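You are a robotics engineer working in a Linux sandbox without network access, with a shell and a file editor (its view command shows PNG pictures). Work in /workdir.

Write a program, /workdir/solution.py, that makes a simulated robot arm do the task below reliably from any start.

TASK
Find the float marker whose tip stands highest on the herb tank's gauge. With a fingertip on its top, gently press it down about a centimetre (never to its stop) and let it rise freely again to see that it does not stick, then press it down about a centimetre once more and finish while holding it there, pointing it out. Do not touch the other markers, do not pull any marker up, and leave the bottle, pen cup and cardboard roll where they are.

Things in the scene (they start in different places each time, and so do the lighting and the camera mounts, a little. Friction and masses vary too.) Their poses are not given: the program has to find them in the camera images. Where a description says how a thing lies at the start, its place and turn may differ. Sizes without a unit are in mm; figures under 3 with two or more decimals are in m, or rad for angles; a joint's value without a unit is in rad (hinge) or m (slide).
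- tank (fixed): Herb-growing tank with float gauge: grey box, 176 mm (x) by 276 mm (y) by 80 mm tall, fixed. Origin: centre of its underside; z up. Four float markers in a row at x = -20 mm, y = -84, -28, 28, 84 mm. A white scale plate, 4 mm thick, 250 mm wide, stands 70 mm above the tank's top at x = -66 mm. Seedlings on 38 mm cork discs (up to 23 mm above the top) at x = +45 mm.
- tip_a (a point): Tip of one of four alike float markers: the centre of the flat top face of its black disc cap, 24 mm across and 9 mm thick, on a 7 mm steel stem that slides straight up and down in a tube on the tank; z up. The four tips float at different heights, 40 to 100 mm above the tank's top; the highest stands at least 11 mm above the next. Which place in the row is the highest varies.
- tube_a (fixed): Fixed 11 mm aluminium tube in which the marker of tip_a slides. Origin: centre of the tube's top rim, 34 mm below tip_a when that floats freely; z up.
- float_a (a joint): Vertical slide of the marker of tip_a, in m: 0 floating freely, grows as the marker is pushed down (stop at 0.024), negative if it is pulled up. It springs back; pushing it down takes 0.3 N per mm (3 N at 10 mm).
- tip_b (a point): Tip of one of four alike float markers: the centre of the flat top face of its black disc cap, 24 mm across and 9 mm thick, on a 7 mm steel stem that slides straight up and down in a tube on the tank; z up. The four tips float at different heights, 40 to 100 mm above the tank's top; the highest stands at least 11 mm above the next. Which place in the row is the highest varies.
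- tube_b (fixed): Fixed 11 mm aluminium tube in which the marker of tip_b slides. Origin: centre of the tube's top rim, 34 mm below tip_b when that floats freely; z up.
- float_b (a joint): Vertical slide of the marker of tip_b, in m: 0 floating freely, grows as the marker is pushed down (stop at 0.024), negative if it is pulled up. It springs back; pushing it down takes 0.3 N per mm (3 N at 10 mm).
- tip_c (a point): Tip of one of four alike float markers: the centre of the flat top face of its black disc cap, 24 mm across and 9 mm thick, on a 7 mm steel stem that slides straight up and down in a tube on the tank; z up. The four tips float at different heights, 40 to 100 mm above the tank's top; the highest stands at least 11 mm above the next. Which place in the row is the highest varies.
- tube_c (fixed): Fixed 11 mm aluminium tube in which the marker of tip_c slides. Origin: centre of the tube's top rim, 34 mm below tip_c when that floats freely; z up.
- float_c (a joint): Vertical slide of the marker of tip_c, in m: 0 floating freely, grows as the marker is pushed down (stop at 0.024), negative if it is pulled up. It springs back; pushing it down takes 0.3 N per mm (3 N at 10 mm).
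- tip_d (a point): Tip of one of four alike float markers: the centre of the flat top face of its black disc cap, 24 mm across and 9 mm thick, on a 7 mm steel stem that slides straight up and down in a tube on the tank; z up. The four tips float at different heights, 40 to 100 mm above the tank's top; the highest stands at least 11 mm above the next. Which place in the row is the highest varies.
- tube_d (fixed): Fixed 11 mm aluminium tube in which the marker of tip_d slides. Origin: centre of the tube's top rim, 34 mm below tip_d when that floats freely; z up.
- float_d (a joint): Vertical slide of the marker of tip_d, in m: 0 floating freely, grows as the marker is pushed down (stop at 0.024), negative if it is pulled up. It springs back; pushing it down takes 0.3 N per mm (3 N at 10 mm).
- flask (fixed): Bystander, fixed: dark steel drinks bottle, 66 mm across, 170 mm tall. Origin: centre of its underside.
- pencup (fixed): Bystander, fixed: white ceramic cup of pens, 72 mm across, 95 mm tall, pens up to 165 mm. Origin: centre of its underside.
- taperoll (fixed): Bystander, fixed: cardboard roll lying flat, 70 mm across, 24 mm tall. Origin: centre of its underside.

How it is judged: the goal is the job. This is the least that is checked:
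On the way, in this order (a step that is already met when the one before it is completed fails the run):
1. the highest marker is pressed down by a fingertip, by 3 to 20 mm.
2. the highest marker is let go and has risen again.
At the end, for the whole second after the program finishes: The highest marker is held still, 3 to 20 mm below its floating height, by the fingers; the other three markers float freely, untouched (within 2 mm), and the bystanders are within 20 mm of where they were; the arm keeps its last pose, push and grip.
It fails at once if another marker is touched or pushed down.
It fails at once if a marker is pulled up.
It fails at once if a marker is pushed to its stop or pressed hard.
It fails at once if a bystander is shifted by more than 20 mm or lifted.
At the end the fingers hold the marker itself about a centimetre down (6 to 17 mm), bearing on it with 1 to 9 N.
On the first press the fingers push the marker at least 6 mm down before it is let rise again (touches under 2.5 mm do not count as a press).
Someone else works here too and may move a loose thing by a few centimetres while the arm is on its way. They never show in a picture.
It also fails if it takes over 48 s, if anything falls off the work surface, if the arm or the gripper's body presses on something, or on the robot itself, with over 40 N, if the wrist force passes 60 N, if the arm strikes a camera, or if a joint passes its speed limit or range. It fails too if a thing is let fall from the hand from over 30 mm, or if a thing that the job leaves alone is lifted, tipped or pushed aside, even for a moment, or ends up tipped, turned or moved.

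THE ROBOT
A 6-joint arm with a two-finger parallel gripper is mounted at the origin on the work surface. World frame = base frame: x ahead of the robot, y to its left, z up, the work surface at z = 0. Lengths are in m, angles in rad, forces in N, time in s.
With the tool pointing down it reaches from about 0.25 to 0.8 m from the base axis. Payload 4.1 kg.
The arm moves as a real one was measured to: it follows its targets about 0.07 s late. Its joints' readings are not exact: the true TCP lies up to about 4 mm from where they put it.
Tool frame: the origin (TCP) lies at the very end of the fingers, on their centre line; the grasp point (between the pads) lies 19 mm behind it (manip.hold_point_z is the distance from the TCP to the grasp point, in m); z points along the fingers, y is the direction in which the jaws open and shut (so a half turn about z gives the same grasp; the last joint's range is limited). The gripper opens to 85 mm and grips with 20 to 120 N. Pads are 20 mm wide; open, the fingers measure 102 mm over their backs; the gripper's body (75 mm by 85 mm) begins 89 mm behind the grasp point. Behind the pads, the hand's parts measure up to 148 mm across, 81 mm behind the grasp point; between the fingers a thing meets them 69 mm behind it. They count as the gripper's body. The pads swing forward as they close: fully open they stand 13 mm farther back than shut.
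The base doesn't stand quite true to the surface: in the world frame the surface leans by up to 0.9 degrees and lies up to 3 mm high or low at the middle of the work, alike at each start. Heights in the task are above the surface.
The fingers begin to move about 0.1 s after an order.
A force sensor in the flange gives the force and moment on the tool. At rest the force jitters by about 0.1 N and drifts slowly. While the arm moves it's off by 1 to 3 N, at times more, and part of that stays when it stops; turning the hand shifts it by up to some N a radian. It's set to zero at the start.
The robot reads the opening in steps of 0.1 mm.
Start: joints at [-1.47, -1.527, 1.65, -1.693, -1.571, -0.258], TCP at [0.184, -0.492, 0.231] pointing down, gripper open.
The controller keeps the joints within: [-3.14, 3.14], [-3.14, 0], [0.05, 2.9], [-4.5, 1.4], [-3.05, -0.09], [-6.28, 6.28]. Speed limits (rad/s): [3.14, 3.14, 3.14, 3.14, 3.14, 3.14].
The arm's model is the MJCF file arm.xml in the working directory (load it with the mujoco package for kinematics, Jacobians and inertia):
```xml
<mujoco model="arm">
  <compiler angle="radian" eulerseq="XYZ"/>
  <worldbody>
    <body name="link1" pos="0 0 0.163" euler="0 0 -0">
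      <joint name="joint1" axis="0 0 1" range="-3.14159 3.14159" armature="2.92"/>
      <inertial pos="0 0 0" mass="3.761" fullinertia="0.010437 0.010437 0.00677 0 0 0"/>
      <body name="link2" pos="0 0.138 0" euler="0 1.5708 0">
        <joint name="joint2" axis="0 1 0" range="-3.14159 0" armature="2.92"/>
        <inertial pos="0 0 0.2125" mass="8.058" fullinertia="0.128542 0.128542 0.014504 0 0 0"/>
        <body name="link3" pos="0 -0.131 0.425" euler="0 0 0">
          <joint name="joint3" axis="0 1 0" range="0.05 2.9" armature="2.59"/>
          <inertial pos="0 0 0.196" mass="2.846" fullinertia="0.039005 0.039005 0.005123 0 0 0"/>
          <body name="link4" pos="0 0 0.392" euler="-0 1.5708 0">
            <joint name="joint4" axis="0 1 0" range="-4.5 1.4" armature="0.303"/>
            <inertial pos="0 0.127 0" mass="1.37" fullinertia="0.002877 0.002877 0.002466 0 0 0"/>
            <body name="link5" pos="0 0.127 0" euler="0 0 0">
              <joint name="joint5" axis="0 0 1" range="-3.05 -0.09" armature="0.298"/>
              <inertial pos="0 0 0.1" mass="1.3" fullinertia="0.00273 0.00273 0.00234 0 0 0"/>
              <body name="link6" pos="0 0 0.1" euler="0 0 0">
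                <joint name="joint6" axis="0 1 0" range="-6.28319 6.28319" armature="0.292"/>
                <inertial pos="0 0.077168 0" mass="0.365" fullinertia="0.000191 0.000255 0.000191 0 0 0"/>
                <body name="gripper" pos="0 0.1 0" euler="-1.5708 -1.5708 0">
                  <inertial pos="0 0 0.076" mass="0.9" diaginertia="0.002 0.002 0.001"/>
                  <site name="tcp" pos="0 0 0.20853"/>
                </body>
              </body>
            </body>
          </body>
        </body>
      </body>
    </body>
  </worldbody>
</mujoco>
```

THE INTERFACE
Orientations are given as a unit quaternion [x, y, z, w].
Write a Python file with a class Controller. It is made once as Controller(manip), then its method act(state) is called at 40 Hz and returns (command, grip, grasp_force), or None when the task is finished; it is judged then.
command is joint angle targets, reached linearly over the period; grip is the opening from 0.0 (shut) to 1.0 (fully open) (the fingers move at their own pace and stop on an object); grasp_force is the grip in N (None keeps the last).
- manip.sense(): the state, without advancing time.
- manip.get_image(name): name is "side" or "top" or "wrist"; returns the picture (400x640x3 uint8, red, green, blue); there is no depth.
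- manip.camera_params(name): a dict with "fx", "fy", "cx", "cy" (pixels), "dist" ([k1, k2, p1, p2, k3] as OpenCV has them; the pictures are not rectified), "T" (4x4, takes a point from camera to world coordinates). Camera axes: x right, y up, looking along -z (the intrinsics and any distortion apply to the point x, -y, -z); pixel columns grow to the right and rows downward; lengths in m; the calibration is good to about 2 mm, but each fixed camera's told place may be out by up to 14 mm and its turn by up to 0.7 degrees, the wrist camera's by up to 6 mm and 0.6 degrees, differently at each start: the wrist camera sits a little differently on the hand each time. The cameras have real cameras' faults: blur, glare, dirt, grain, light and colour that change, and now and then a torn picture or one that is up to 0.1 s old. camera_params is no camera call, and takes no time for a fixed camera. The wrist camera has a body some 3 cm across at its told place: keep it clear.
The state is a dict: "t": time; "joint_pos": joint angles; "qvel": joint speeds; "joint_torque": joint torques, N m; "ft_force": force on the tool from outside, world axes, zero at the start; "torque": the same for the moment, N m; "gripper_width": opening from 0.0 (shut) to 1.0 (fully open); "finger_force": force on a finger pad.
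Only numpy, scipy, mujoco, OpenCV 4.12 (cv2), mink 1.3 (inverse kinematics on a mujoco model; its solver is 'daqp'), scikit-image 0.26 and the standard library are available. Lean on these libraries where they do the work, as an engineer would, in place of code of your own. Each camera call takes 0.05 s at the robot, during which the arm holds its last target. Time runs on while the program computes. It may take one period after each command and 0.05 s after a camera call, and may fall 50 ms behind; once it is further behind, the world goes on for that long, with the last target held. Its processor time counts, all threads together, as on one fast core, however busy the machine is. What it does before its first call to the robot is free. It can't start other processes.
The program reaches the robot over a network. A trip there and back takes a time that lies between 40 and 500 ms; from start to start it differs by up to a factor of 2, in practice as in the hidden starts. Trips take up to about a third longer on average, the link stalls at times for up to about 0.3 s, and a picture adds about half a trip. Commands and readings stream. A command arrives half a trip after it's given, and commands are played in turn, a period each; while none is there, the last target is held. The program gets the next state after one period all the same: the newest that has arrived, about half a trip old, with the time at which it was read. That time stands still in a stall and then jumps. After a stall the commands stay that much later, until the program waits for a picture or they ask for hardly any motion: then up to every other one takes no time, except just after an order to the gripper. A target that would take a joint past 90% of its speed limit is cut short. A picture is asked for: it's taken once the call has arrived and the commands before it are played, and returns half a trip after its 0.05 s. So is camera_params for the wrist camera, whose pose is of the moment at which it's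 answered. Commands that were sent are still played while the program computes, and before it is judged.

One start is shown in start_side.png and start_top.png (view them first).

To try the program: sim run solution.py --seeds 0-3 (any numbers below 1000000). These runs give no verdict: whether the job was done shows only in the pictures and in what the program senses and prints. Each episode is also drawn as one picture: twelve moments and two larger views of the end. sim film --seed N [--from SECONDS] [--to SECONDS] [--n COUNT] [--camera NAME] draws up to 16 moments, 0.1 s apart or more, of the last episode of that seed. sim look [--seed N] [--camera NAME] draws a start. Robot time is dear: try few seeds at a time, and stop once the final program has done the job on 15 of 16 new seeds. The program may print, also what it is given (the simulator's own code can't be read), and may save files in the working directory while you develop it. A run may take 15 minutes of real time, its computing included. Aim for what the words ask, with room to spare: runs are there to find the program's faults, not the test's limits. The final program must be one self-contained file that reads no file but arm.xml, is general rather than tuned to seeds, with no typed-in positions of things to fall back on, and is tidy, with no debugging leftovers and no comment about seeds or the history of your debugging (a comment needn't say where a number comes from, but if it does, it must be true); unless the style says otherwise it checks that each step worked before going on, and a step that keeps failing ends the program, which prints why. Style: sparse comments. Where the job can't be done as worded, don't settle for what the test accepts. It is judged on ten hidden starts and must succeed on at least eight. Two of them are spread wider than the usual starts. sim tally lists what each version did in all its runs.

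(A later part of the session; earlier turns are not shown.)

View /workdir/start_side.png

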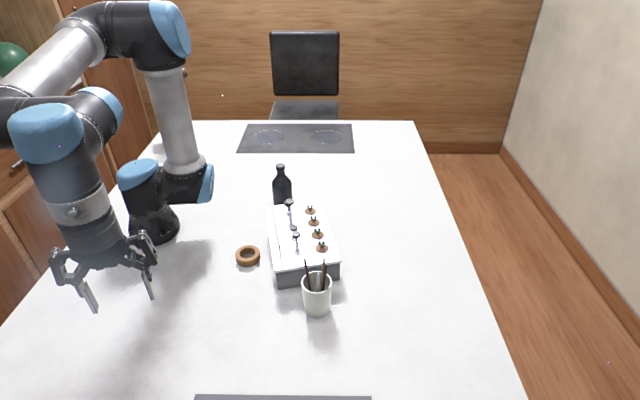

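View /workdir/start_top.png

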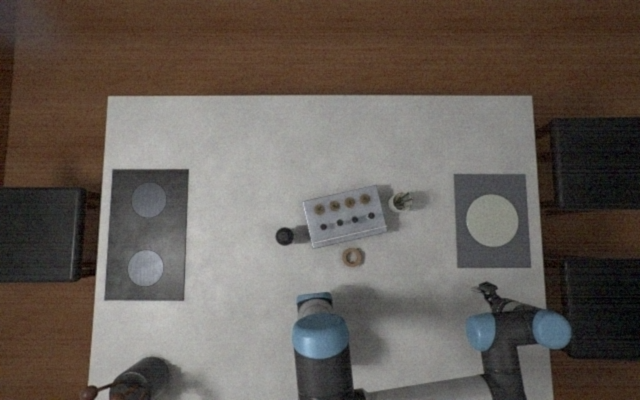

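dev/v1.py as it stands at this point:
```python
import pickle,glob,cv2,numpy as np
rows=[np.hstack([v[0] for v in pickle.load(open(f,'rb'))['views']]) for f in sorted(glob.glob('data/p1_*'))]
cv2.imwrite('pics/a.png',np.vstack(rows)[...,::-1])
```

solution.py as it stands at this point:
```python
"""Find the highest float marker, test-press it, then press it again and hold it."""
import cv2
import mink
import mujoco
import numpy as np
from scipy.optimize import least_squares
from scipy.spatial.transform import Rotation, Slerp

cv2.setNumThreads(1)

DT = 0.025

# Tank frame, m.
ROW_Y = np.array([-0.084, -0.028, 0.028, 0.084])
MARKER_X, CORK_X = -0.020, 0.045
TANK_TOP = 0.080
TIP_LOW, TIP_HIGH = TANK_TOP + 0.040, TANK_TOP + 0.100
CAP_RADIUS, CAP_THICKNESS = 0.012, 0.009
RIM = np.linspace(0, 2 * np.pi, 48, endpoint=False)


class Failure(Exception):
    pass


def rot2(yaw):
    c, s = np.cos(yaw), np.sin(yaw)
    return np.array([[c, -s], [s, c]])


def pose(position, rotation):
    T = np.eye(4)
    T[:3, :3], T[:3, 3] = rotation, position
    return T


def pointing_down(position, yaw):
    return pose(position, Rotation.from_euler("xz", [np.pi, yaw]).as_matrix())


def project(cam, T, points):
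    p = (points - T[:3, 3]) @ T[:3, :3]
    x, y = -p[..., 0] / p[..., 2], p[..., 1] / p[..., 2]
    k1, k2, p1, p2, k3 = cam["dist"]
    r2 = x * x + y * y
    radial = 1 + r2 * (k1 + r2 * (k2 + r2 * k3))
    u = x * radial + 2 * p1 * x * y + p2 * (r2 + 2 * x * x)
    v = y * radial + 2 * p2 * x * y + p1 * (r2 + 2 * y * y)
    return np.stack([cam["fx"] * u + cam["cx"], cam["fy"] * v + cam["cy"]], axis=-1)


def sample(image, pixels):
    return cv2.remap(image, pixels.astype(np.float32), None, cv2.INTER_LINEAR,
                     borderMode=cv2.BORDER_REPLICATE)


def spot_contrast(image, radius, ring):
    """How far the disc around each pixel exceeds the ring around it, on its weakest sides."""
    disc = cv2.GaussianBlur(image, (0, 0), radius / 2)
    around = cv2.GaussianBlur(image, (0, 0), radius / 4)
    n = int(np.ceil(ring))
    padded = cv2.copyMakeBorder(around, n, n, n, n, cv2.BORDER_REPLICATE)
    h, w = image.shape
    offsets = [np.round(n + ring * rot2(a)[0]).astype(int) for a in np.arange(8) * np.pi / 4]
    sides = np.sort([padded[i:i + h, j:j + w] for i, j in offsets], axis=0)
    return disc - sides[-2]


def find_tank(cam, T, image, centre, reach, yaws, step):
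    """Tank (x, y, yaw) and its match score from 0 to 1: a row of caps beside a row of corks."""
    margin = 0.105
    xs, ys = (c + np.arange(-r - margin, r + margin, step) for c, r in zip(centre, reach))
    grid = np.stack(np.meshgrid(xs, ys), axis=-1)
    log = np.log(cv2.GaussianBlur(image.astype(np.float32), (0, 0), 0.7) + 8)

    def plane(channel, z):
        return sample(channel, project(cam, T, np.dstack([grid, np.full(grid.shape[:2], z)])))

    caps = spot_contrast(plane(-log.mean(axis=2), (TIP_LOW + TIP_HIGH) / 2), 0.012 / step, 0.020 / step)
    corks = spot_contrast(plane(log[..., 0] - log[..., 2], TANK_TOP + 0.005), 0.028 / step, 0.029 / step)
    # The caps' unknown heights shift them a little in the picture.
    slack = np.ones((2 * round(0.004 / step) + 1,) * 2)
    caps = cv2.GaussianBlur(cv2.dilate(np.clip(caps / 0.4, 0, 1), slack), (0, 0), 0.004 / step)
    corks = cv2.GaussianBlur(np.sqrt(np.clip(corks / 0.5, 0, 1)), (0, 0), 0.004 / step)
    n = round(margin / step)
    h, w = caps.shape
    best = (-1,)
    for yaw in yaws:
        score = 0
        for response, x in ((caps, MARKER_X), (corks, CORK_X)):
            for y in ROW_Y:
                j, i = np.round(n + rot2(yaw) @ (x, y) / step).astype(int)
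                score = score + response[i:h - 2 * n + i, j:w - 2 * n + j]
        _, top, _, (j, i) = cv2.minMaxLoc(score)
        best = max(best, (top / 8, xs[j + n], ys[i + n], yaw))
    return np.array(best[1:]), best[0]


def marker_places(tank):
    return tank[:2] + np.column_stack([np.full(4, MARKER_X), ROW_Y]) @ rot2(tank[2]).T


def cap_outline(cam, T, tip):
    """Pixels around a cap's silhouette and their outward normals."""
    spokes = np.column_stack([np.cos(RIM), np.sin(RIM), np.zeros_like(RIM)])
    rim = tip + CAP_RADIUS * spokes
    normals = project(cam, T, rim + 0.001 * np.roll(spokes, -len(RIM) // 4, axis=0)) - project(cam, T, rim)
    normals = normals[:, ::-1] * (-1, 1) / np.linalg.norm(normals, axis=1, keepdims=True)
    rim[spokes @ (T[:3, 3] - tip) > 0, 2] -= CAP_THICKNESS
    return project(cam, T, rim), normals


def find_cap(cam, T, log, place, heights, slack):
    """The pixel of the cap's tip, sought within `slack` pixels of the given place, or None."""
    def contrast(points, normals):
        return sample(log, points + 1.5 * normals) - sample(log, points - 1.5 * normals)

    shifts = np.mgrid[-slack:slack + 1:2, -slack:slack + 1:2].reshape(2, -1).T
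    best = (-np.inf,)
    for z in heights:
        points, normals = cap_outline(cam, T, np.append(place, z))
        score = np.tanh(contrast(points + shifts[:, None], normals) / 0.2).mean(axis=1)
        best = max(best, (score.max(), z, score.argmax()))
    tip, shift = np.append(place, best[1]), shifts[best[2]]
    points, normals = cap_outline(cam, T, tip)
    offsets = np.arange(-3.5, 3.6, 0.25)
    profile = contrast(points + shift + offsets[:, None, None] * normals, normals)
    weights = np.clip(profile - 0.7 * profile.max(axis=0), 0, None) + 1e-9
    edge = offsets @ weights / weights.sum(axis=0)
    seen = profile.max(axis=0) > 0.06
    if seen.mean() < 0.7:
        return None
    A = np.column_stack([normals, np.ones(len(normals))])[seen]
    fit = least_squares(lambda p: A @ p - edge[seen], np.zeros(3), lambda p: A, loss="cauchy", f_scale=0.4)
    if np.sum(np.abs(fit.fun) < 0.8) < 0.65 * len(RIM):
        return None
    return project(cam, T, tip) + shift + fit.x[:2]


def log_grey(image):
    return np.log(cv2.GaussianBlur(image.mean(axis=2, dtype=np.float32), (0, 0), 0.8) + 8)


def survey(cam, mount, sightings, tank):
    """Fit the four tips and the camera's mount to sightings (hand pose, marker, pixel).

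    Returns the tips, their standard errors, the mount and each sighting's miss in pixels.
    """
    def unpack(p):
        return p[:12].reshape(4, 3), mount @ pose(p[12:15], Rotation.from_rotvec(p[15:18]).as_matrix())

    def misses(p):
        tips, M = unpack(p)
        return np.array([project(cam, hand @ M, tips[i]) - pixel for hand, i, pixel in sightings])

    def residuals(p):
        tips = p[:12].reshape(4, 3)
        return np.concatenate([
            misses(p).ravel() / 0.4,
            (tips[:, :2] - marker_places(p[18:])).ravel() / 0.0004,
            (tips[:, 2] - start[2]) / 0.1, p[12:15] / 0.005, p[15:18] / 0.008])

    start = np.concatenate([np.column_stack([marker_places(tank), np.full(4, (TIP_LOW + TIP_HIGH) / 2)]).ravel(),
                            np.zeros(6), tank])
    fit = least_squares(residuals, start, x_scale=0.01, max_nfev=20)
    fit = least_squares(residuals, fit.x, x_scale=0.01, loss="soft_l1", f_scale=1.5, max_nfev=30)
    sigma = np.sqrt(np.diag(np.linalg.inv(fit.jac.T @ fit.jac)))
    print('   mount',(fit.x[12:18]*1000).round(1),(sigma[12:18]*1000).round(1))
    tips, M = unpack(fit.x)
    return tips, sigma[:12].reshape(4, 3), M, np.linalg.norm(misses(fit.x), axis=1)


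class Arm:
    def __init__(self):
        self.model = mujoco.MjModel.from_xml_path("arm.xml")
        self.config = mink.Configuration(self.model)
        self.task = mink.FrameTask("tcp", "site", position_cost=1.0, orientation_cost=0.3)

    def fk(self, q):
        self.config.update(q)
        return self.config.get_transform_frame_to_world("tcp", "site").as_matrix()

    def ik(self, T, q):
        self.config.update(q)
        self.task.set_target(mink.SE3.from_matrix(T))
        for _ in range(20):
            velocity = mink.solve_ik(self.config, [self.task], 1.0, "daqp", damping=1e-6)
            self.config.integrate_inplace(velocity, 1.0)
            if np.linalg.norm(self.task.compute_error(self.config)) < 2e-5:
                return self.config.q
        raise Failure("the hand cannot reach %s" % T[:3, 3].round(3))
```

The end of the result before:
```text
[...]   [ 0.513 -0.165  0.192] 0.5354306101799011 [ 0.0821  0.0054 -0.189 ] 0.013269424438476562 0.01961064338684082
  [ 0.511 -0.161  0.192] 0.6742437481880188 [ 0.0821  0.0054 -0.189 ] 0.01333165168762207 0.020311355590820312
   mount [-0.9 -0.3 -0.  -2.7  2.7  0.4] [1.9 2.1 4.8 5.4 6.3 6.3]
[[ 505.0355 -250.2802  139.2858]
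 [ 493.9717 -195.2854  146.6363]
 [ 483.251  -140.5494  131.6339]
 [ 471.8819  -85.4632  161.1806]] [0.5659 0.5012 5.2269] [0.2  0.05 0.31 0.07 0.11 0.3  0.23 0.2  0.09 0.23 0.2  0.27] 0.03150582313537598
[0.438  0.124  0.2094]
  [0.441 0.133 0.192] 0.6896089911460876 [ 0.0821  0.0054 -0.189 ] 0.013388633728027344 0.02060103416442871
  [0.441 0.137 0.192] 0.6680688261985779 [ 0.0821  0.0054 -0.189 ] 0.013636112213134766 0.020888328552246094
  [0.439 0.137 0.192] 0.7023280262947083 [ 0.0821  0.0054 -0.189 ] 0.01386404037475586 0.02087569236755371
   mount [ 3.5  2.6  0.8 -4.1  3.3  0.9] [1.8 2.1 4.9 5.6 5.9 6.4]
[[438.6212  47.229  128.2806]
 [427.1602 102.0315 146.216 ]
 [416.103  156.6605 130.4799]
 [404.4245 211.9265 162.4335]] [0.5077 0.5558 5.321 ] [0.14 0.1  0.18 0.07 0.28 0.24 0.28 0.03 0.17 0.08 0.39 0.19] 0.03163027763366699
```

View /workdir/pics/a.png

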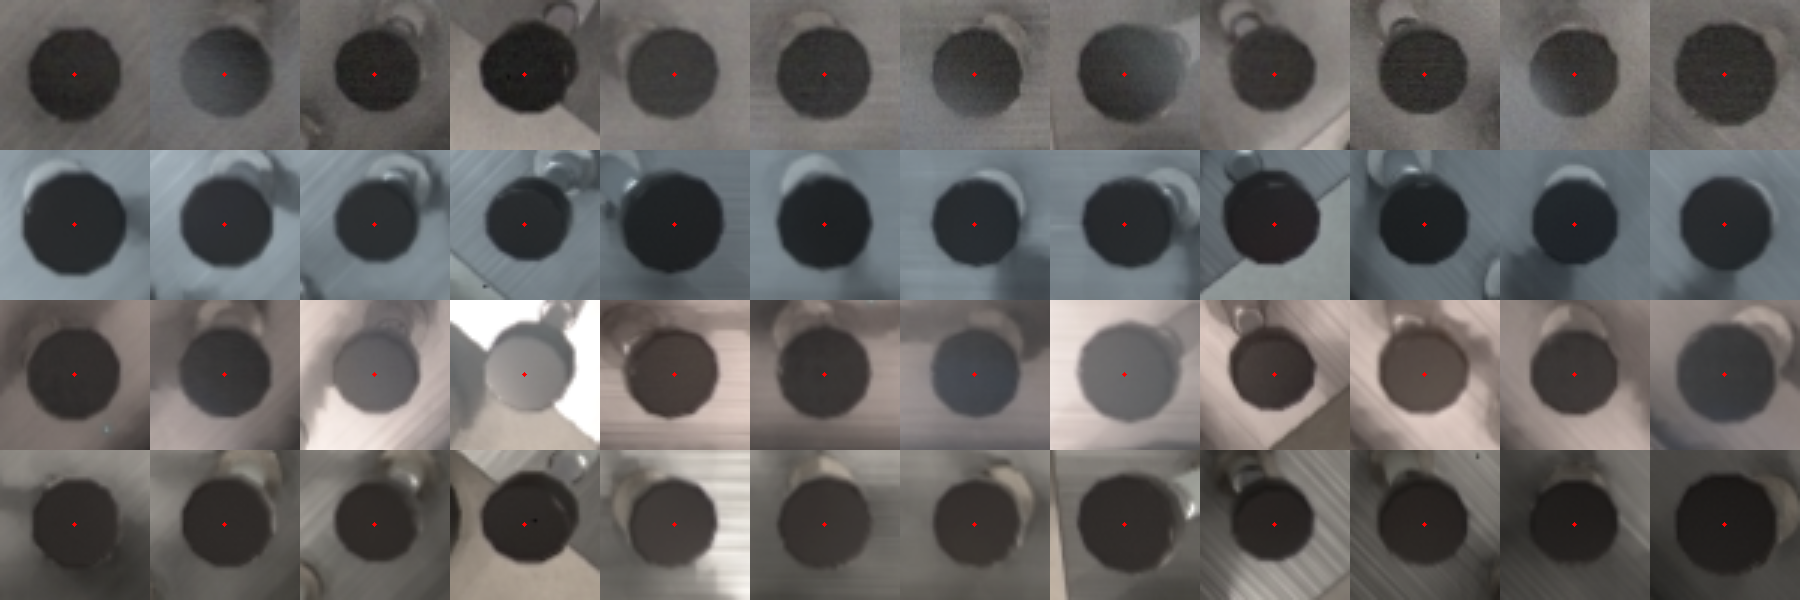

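```bash
cd /workdir; sed -i 's#0.028 / step, 0.029 / step#0.019 / step, 0.029 / step#; s#corks / 0.5#corks / 0.35#' solution.py; cp solution.py dev/probe2.py; cat >> dev/probe2.py <<'E'

import pickle,time
class Controller:
    def __init__(s,m):
        s.m=m; s.arm=Arm(); s.g=s.run(); s.log=[]
    def act(s,st):
        s.st=st; s.log.append(st)
        q=next(s.g,None)
        return None if q is None else (q,0.0,20.)
    def move(s,T,dur,lin=False):
        A=s.arm.fk(s.q); sl=Slerp([0,1],Rotation.from_matrix([A[:3,:3],T[:3,:3]]))
        n=int(dur/DT)
        for u in np.arange(1,n+1)/n:
            if not lin: u=u**3*(10-15*u+6*u*u)
            s.q=s.arm.ik(pose(A[:3,3]*(1-u)+T[:3,3]*u,sl(u).as_matrix()),s.q); yield s.q
    def wait(s,t):
        for _ in range(int(t/DT)): yield s.q
    def run(s):
        s.q=s.st['joint_pos'].copy(); m=s.m
        top=m.camera_params('top'); im=m.get_image('top'); cam=m.camera_params('wrist'); mount=np.linalg.inv(s.arm.fk(s.q))@cam['T']
        tank,sc=find_tank(top,top['T'],im,(.55,0),(.3,.5),np.radians(np.arange(-180,180,3)),.004); print(tank,sc)
        d=dict(top=(top,im),tank=tank,views=[],log=s.log,pics=[]);S=[]
        for k,(psi,dy) in enumerate([(-45,-.05),(0,0),(45,.05)]):
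            psi=np.radians(psi)
            xy=tank[:2]+rot2(tank[2])@(np.array([MARKER_X,dy])+rot2(psi)@[-.035,0])
            yield from s.move(pointing_down([*xy,.245],tank[2]+psi),3 if k==0 else 1.3)
            yield from s.wait(.35)
            im=m.get_image('wrist'); st=m.sense(); hand=s.arm.fk(s.q);T=hand@mount
            d['views'].append((im,dict(cam,T=T),st,s.q.copy()))
            tank,sc=find_tank(cam,T,im,tank[:2],(.05,.05),tank[2]+np.radians(np.arange(-8,8.1,1)),.002);log=log_grey(im)
            for i,p in enumerate(marker_places(tank)):
                px=find_cap(cam,T,log,p,np.arange(TIP_LOW-.01,TIP_HIGH+.011,.008),10)
                if px is not None: S.append((hand,i,px))
        tips,sg,M,miss=survey(cam,mount,S,tank);print(tips,miss.round(2))
        tip=tips[tips[:,2].argmax()];d.update(tips=tips,M=M,cam=cam)
        P=lambda h:pointing_down(tip+[0,0,h/1000],tank[2])
        def pic(): d['pics'].append((m.get_image('wrist'),s.q.copy()))
        yield from s.move(P(50),1.5)
        yield from s.move(P(12),1.); yield from s.wait(1); pic()
        d['t0']=s.st['t']
        yield from s.move(P(-10),4,True); yield from s.wait(1); pic()
        yield from s.move(P(10),1.2); yield from s.wait(1);pic()
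        for h in (6,2,-2,-6,-10):
            yield from s.move(P(h),.5); yield from s.wait(.6)
        yield from s.wait(1);pic()
        pickle.dump(d,open('/workdir/data/p2_%d.pkl'%time.time_ns(),'wb'))
E
sim run dev/probe2.py --seeds 10-13
cat > dev/v2.py <<'E'
import sys;sys.path.insert(0,'.')
from solution import *
import pickle,glob
arm=Arm();rows=[];pics=[]
for f in sorted(glob.glob('data/p2_*')):
    d=pickle.load(open(f,'rb'));L=[s for s in d['log'] if s['t']>d['t0']-2.2]
    t=np.array([s['t'] for s in L]);t-=t[0];z=np.array([arm.fk(s['joint_pos'])[2,3] for s in L])-d['tips'][:,2].max();F=np.array([s['ft_force'] for s in L])
    im=np.full((400,1800,3),255,np.uint8)
    for k in range(-2,6): cv2.line(im,(0,300-50*k),(1800,300-50*k),(200,200,200),1)
    b=F[70:85].mean(0)
    for y,c in ((F[:,0]-b[0],(255,200,200)),(F[:,1]-b[1],(200,255,200)),(np.clip(-z*300,-2,9),(0,0,0)),(F[:,2]-b[2],(0,0,255))):
        cv2.polylines(im,[np.c_[t*110,300-50*y].astype(np.int32)],False,c,1)
    rows.append(im);pics.append(np.hstack([cv2.resize(p[0][160:310,245:395],None,fx=2.5,fy=2.5) for p in d['pics']]))
cv2.imwrite('pics/a.png',np.vstack(rows));cv2.imwrite('pics/b.png',np.vstack(pics)[...,::-1])
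E
python dev/v2.py
```

View /workdir/pics/a.png

View /workdir/pics/b.png

```text
seed 10: ran (27.18 s, 0.17 s of it while the program computed)
  peaks (forces smoothed over 0.04 s; joint_speed as a share of its limit): {'wrist_N': 3.5, 'joint_speed': 0.34}
  printed:
    [ 0.561      -0.181      -0.26179939] 0.7036923170089722
       mount [ 4.9  4.1  1.1 -2.8 -2.3 -0.3] [1.8 2.1 4.9 5.4 5.8 7.1]
    [[ 0.52849462 -0.26179413  0.17010251]
     [ 0.5425268  -0.20748512  0.13320691]
     [ 0.55570082 -0.15313916  0.14764801]
     [ 0.56927712 -0.09877615  0.13052582]] [0.06 0.25 0.17 0.08 0.05 0.26 0.34 0.12 0.1  0.19 0.21 0.06]
seed 11: ran (27.12 s, 0.12 s of it while the program computed)
  peaks (forces smoothed over 0.04 s; joint_speed as a share of its limit): {'wrist_N': 3.08, 'joint_speed': 0.33}
  printed:
    [ 0.473      -0.085      -0.31415927] 0.4040113389492035
       mount [ 0.3  5.8  1.4 -3.5  7.1  0.3] [1.8 2.3 5.  6.  5.7 7. ]
    [[ 4.46938733e-01 -1.59150191e-01  1.43564976e-01]
     [ 4.64509824e-01 -1.06001254e-01  1.72095815e-01]
     [ 4.83322318e-01 -5.33190522e-02  1.21990043e-01]
     [ 5.01410302e-01 -6.79938785e-05  1.27446288e-01]] [0.15 0.22 0.16 0.17 0.17 0.75 0.26 0.31 0.12 0.22 0.57 0.08]
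seed 12: ran (27.25 s)
  peaks (forces smoothed over 0.04 s; joint_speed as a share of its limit): {'wrist_N': 3.29, 'joint_speed': 0.46}
  printed:
    [ 0.437       0.223      -0.20943951] 0.8307672142982483
       mount [ 1.9 -0.6 -0.1 -3.6 -2.4  0.7] [1.7 2.1 4.8 5.6 5.7 6.7]
    [[0.40144677 0.13881058 0.14941205]
     [0.41411604 0.19346122 0.1291481 ]
     [0.42652842 0.24805815 0.13675946]
     [0.43857365 0.30272369 0.16457878]] [0.11 0.12 0.23 0.09 0.09 0.21 0.21 0.16 0.09 0.2  0.12 0.12]
seed 13: ran (27.21 s)
  peaks (forces smoothed over 0.04 s; joint_speed as a share of its limit): {'wrist_N': 3.84, 'joint_speed': 0.4}
  printed:
    [ 0.513       0.187      -0.15707963] 0.6006797552108765
       mount [-1.2  0.8  0.3 -5.7  4.5  1.4] [1.8 2.2 4.8 6.  6.  6. ]
    [[0.47237189 0.09918363 0.13436559]
     [0.48132831 0.15451273 0.15037535]
     [0.49036817 0.20973694 0.16351108]
     [0.50029806 0.26503432 0.12706538]] [0.06 0.01 0.24 0.22 0.14 0.3  0.14 0.15 0.29 0.21 0.29 0.11]
seed 10 drawn, picture: /workdir/pics/film_14_10.png
seed 11 drawn, picture: /workdir/pics/film_14_11.png
seed 12 drawn, picture: /workdir/pics/film_14_12.png
seed 13 drawn, picture: /workdir/pics/film_14_13.png
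4 run
```

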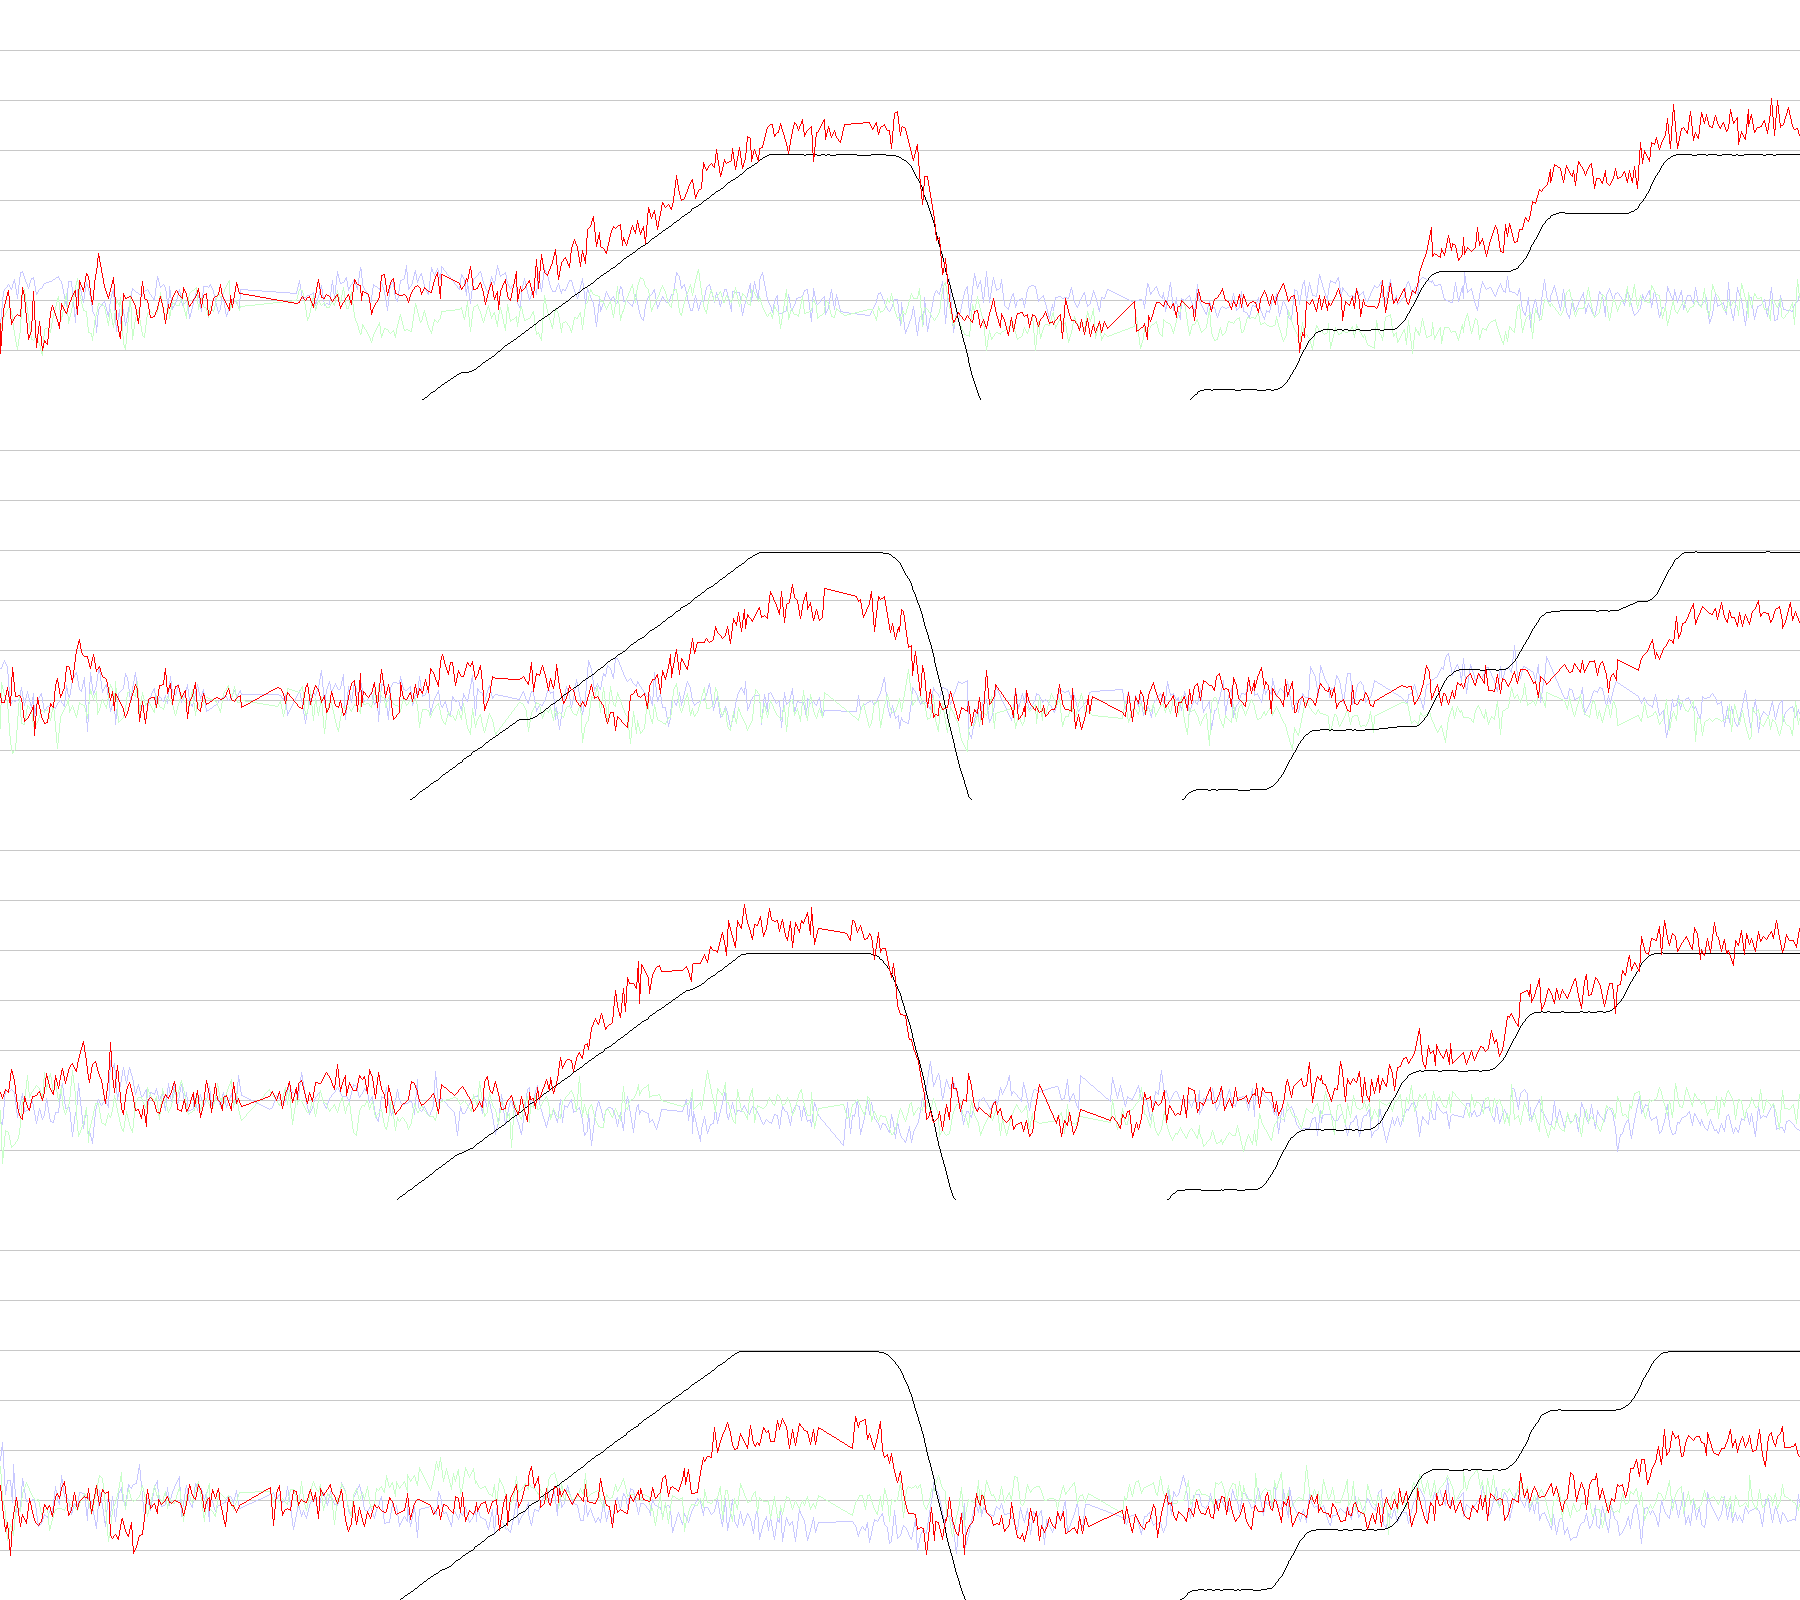

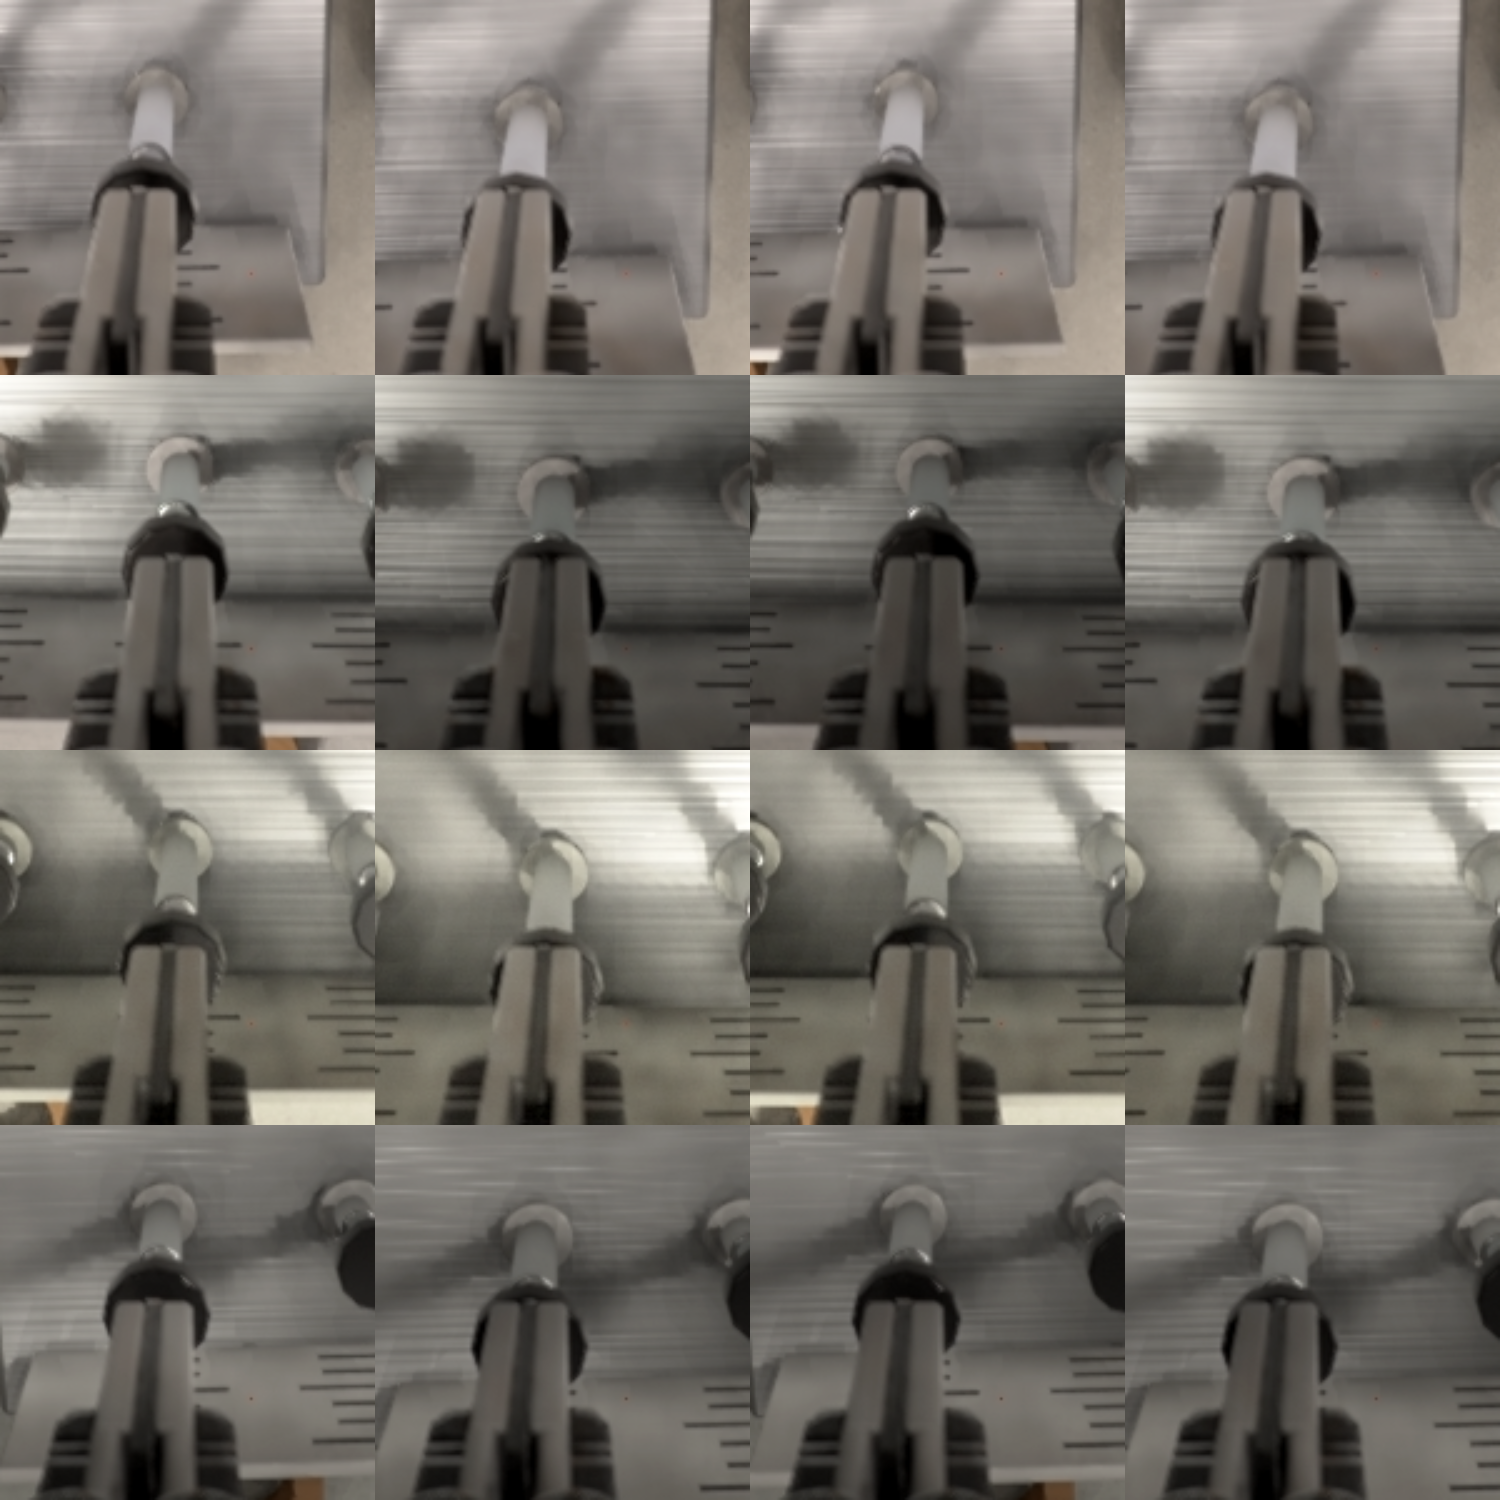

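```bash
cd /workdir; mkdir -p data/top; for s in $(seq 100 139); do p=$(sim look --seed $s --camera top | awk '{print $2}'); mv $p data/top/$s.png; done
cat > dev/t3.py <<'E'
import sys;sys.path.insert(0,'.')
from solution import *
import pickle,glob
np.set_printoptions(precision=3,suppress=True)
I=[pickle.load(open(f,'rb'))['top'] for f in sorted(glob.glob('data/p2_*'))];c0=I[0][0]
I+=[(c0,cv2.imread(f)[...,::-1].copy()) for f in sorted(glob.glob('data/top/*'))]
out=[];Y=np.radians(np.arange(-180,180,3))
for k,(c,im) in enumerate(I):
    t,s=find_tank(c,c['T'],im,(.55,0),(.3,.5),Y,.004)
    px=project(c,c['T'],np.append(t[:2],.1));im2=im.copy()
    cv2.circle(im2,tuple(px.astype(int)),38,tuple(map(int,np.median(im[150:250,250:400],axis=(0,1)))),-1)
    s2=find_tank(c,c['T'],im2,(.55,0),(.3,.5),Y,.004)[1]
    s3=find_tank(c,c['T'],im,t[:2],(.1,.1),t[2]+np.radians(np.arange(20,340,3)),.004)[1]
    print(k,t,'%.2f else %.2f turned %.2f'%(s,s2,s3))
    cr=cv2.resize(cv2.getRectSubPix(im,(120,100),tuple(px)),None,fx=2,fy=2)
    for p in project(c,c['T'],np.c_[marker_places(t),[.15]*4]): cv2.circle(cr,tuple(((p-px)*2+(120,100)).astype(int)),1,(255,0,0),-1)
    out.append(cr)
out+=[out[0]*0]*(-len(out)%8)
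cv2.imwrite('pics/a.png',np.vstack([np.hstack(out[i:i+8]) for i in range(0,len(out),8)])[...,::-1])
E
python dev/t3.py
```

View /workdir/pics/a.png

```text
0 [ 0.561 -0.181 -0.262] 0.70 else 0.13 turned 0.44
1 [ 0.513  0.187 -0.157] 0.60 else 0.12 turned 0.42
2 [ 0.473 -0.085 -0.314] 0.40 else 0.07 turned 0.32
3 [ 0.437  0.223 -0.209] 0.83 else 0.17 turned 0.50
4 [ 0.461  0.115 -0.262] 0.67 else 0.19 turned 0.37
5 [ 0.593 -0.081  0.052] 0.77 else 0.11 turned 0.47
6 [ 0.433 -0.053 -0.105] 0.72 else 0.16 turned 0.48
7 [ 0.569 -0.153  0.262] 0.81 else 0.10 turned 0.55
8 [ 0.637  0.059 -0.262] 0.84 else 0.11 turned 0.50
9 [0.593 0.179 0.   ] 0.76 else 0.12 turned 0.50
10 [ 0.549 -0.073  0.   ] 0.85 else 0.14 turned 0.49
11 [0.533 0.019 0.209] 0.81 else 0.13 turned 0.48
12 [ 0.505 -0.009 -0.105] 0.71 else 0.06 turned 0.47
13 [ 0.557  0.019 -0.105] 0.82 else 0.12 turned 0.51
14 [ 0.549 -0.041  0.   ] 0.77 else 0.10 turned 0.49
15 [ 0.457 -0.121  0.157] 0.79 else 0.12 turned 0.45
16 [ 0.553  0.051 -0.314] 0.75 else 0.14 turned 0.47
17 [ 0.445 -0.029  0.105] 0.82 else 0.09 turned 0.50
18 [ 0.493 -0.145  0.157] 0.86 else 0.13 turned 0.49
19 [ 0.481 -0.029  0.262] 0.48 else 0.10 turned 0.34
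20 [0.597 0.187 0.419] 0.64 else 0.08 turned 0.40
21 [ 0.529 -0.077 -0.052] 0.81 else 0.16 turned 0.49
22 [ 0.541  0.183 -0.157] 0.59 else 0.14 turned 0.30
23 [ 0.633  0.079 -0.262] 0.70 else 0.16 turned 0.42
24 [ 0.481 -0.237  0.105] 0.64 else 0.10 turned 0.49
25 [ 0.617 -0.137  0.105] 0.79 else 0.11 turned 0.49
26 [ 0.577 -0.161 -0.157] 0.82 else 0.14 turned 0.49
27 [ 0.625 -0.201 -0.209] 0.42 else 0.13 turned 0.24
28 [0.657 0.163 0.209] 0.77 else 0.20 turned 0.49
29 [ 0.601  0.039 -0.209] 0.44 else 0.06 turned 0.23
30 [0.597 0.211 0.367] 0.79 else 0.16 turned 0.49
31 [ 0.545 -0.161  0.314] 0.54 else 0.08 turned 0.32
32 [ 0.505 -0.037 -0.052] 0.72 else 0.13 turned 0.48
33 [ 0.597 -0.037  0.314] 0.58 else 0.12 turned 0.35
34 [ 0.509 -0.093 -0.052] 0.81 else 0.09 turned 0.49
35 [ 0.461  0.103 -0.262] 0.82 else 0.19 turned 0.49
36 [ 0.465 -0.013  0.314] 0.84 else 0.16 turned 0.60
37 [ 0.561 -0.073  0.105] 0.71 else 0.14 turned 0.44
38 [ 0.673 -0.065  0.209] 0.72 else 0.15 turned 0.47
39 [ 0.557 -0.177  0.367] 0.82 else 0.15 turned 0.49
40 [ 0.521 -0.185 -0.052] 0.82 else 0.13 turned 0.50
41 [ 0.501 -0.217  0.105] 0.80 else 0.13 turned 0.49
42 [0.477 0.039 0.367] 0.84 else 0.16 turned 0.50
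43 [ 0.621 -0.093 -0.262] 0.72 else 0.11 turned 0.47
```

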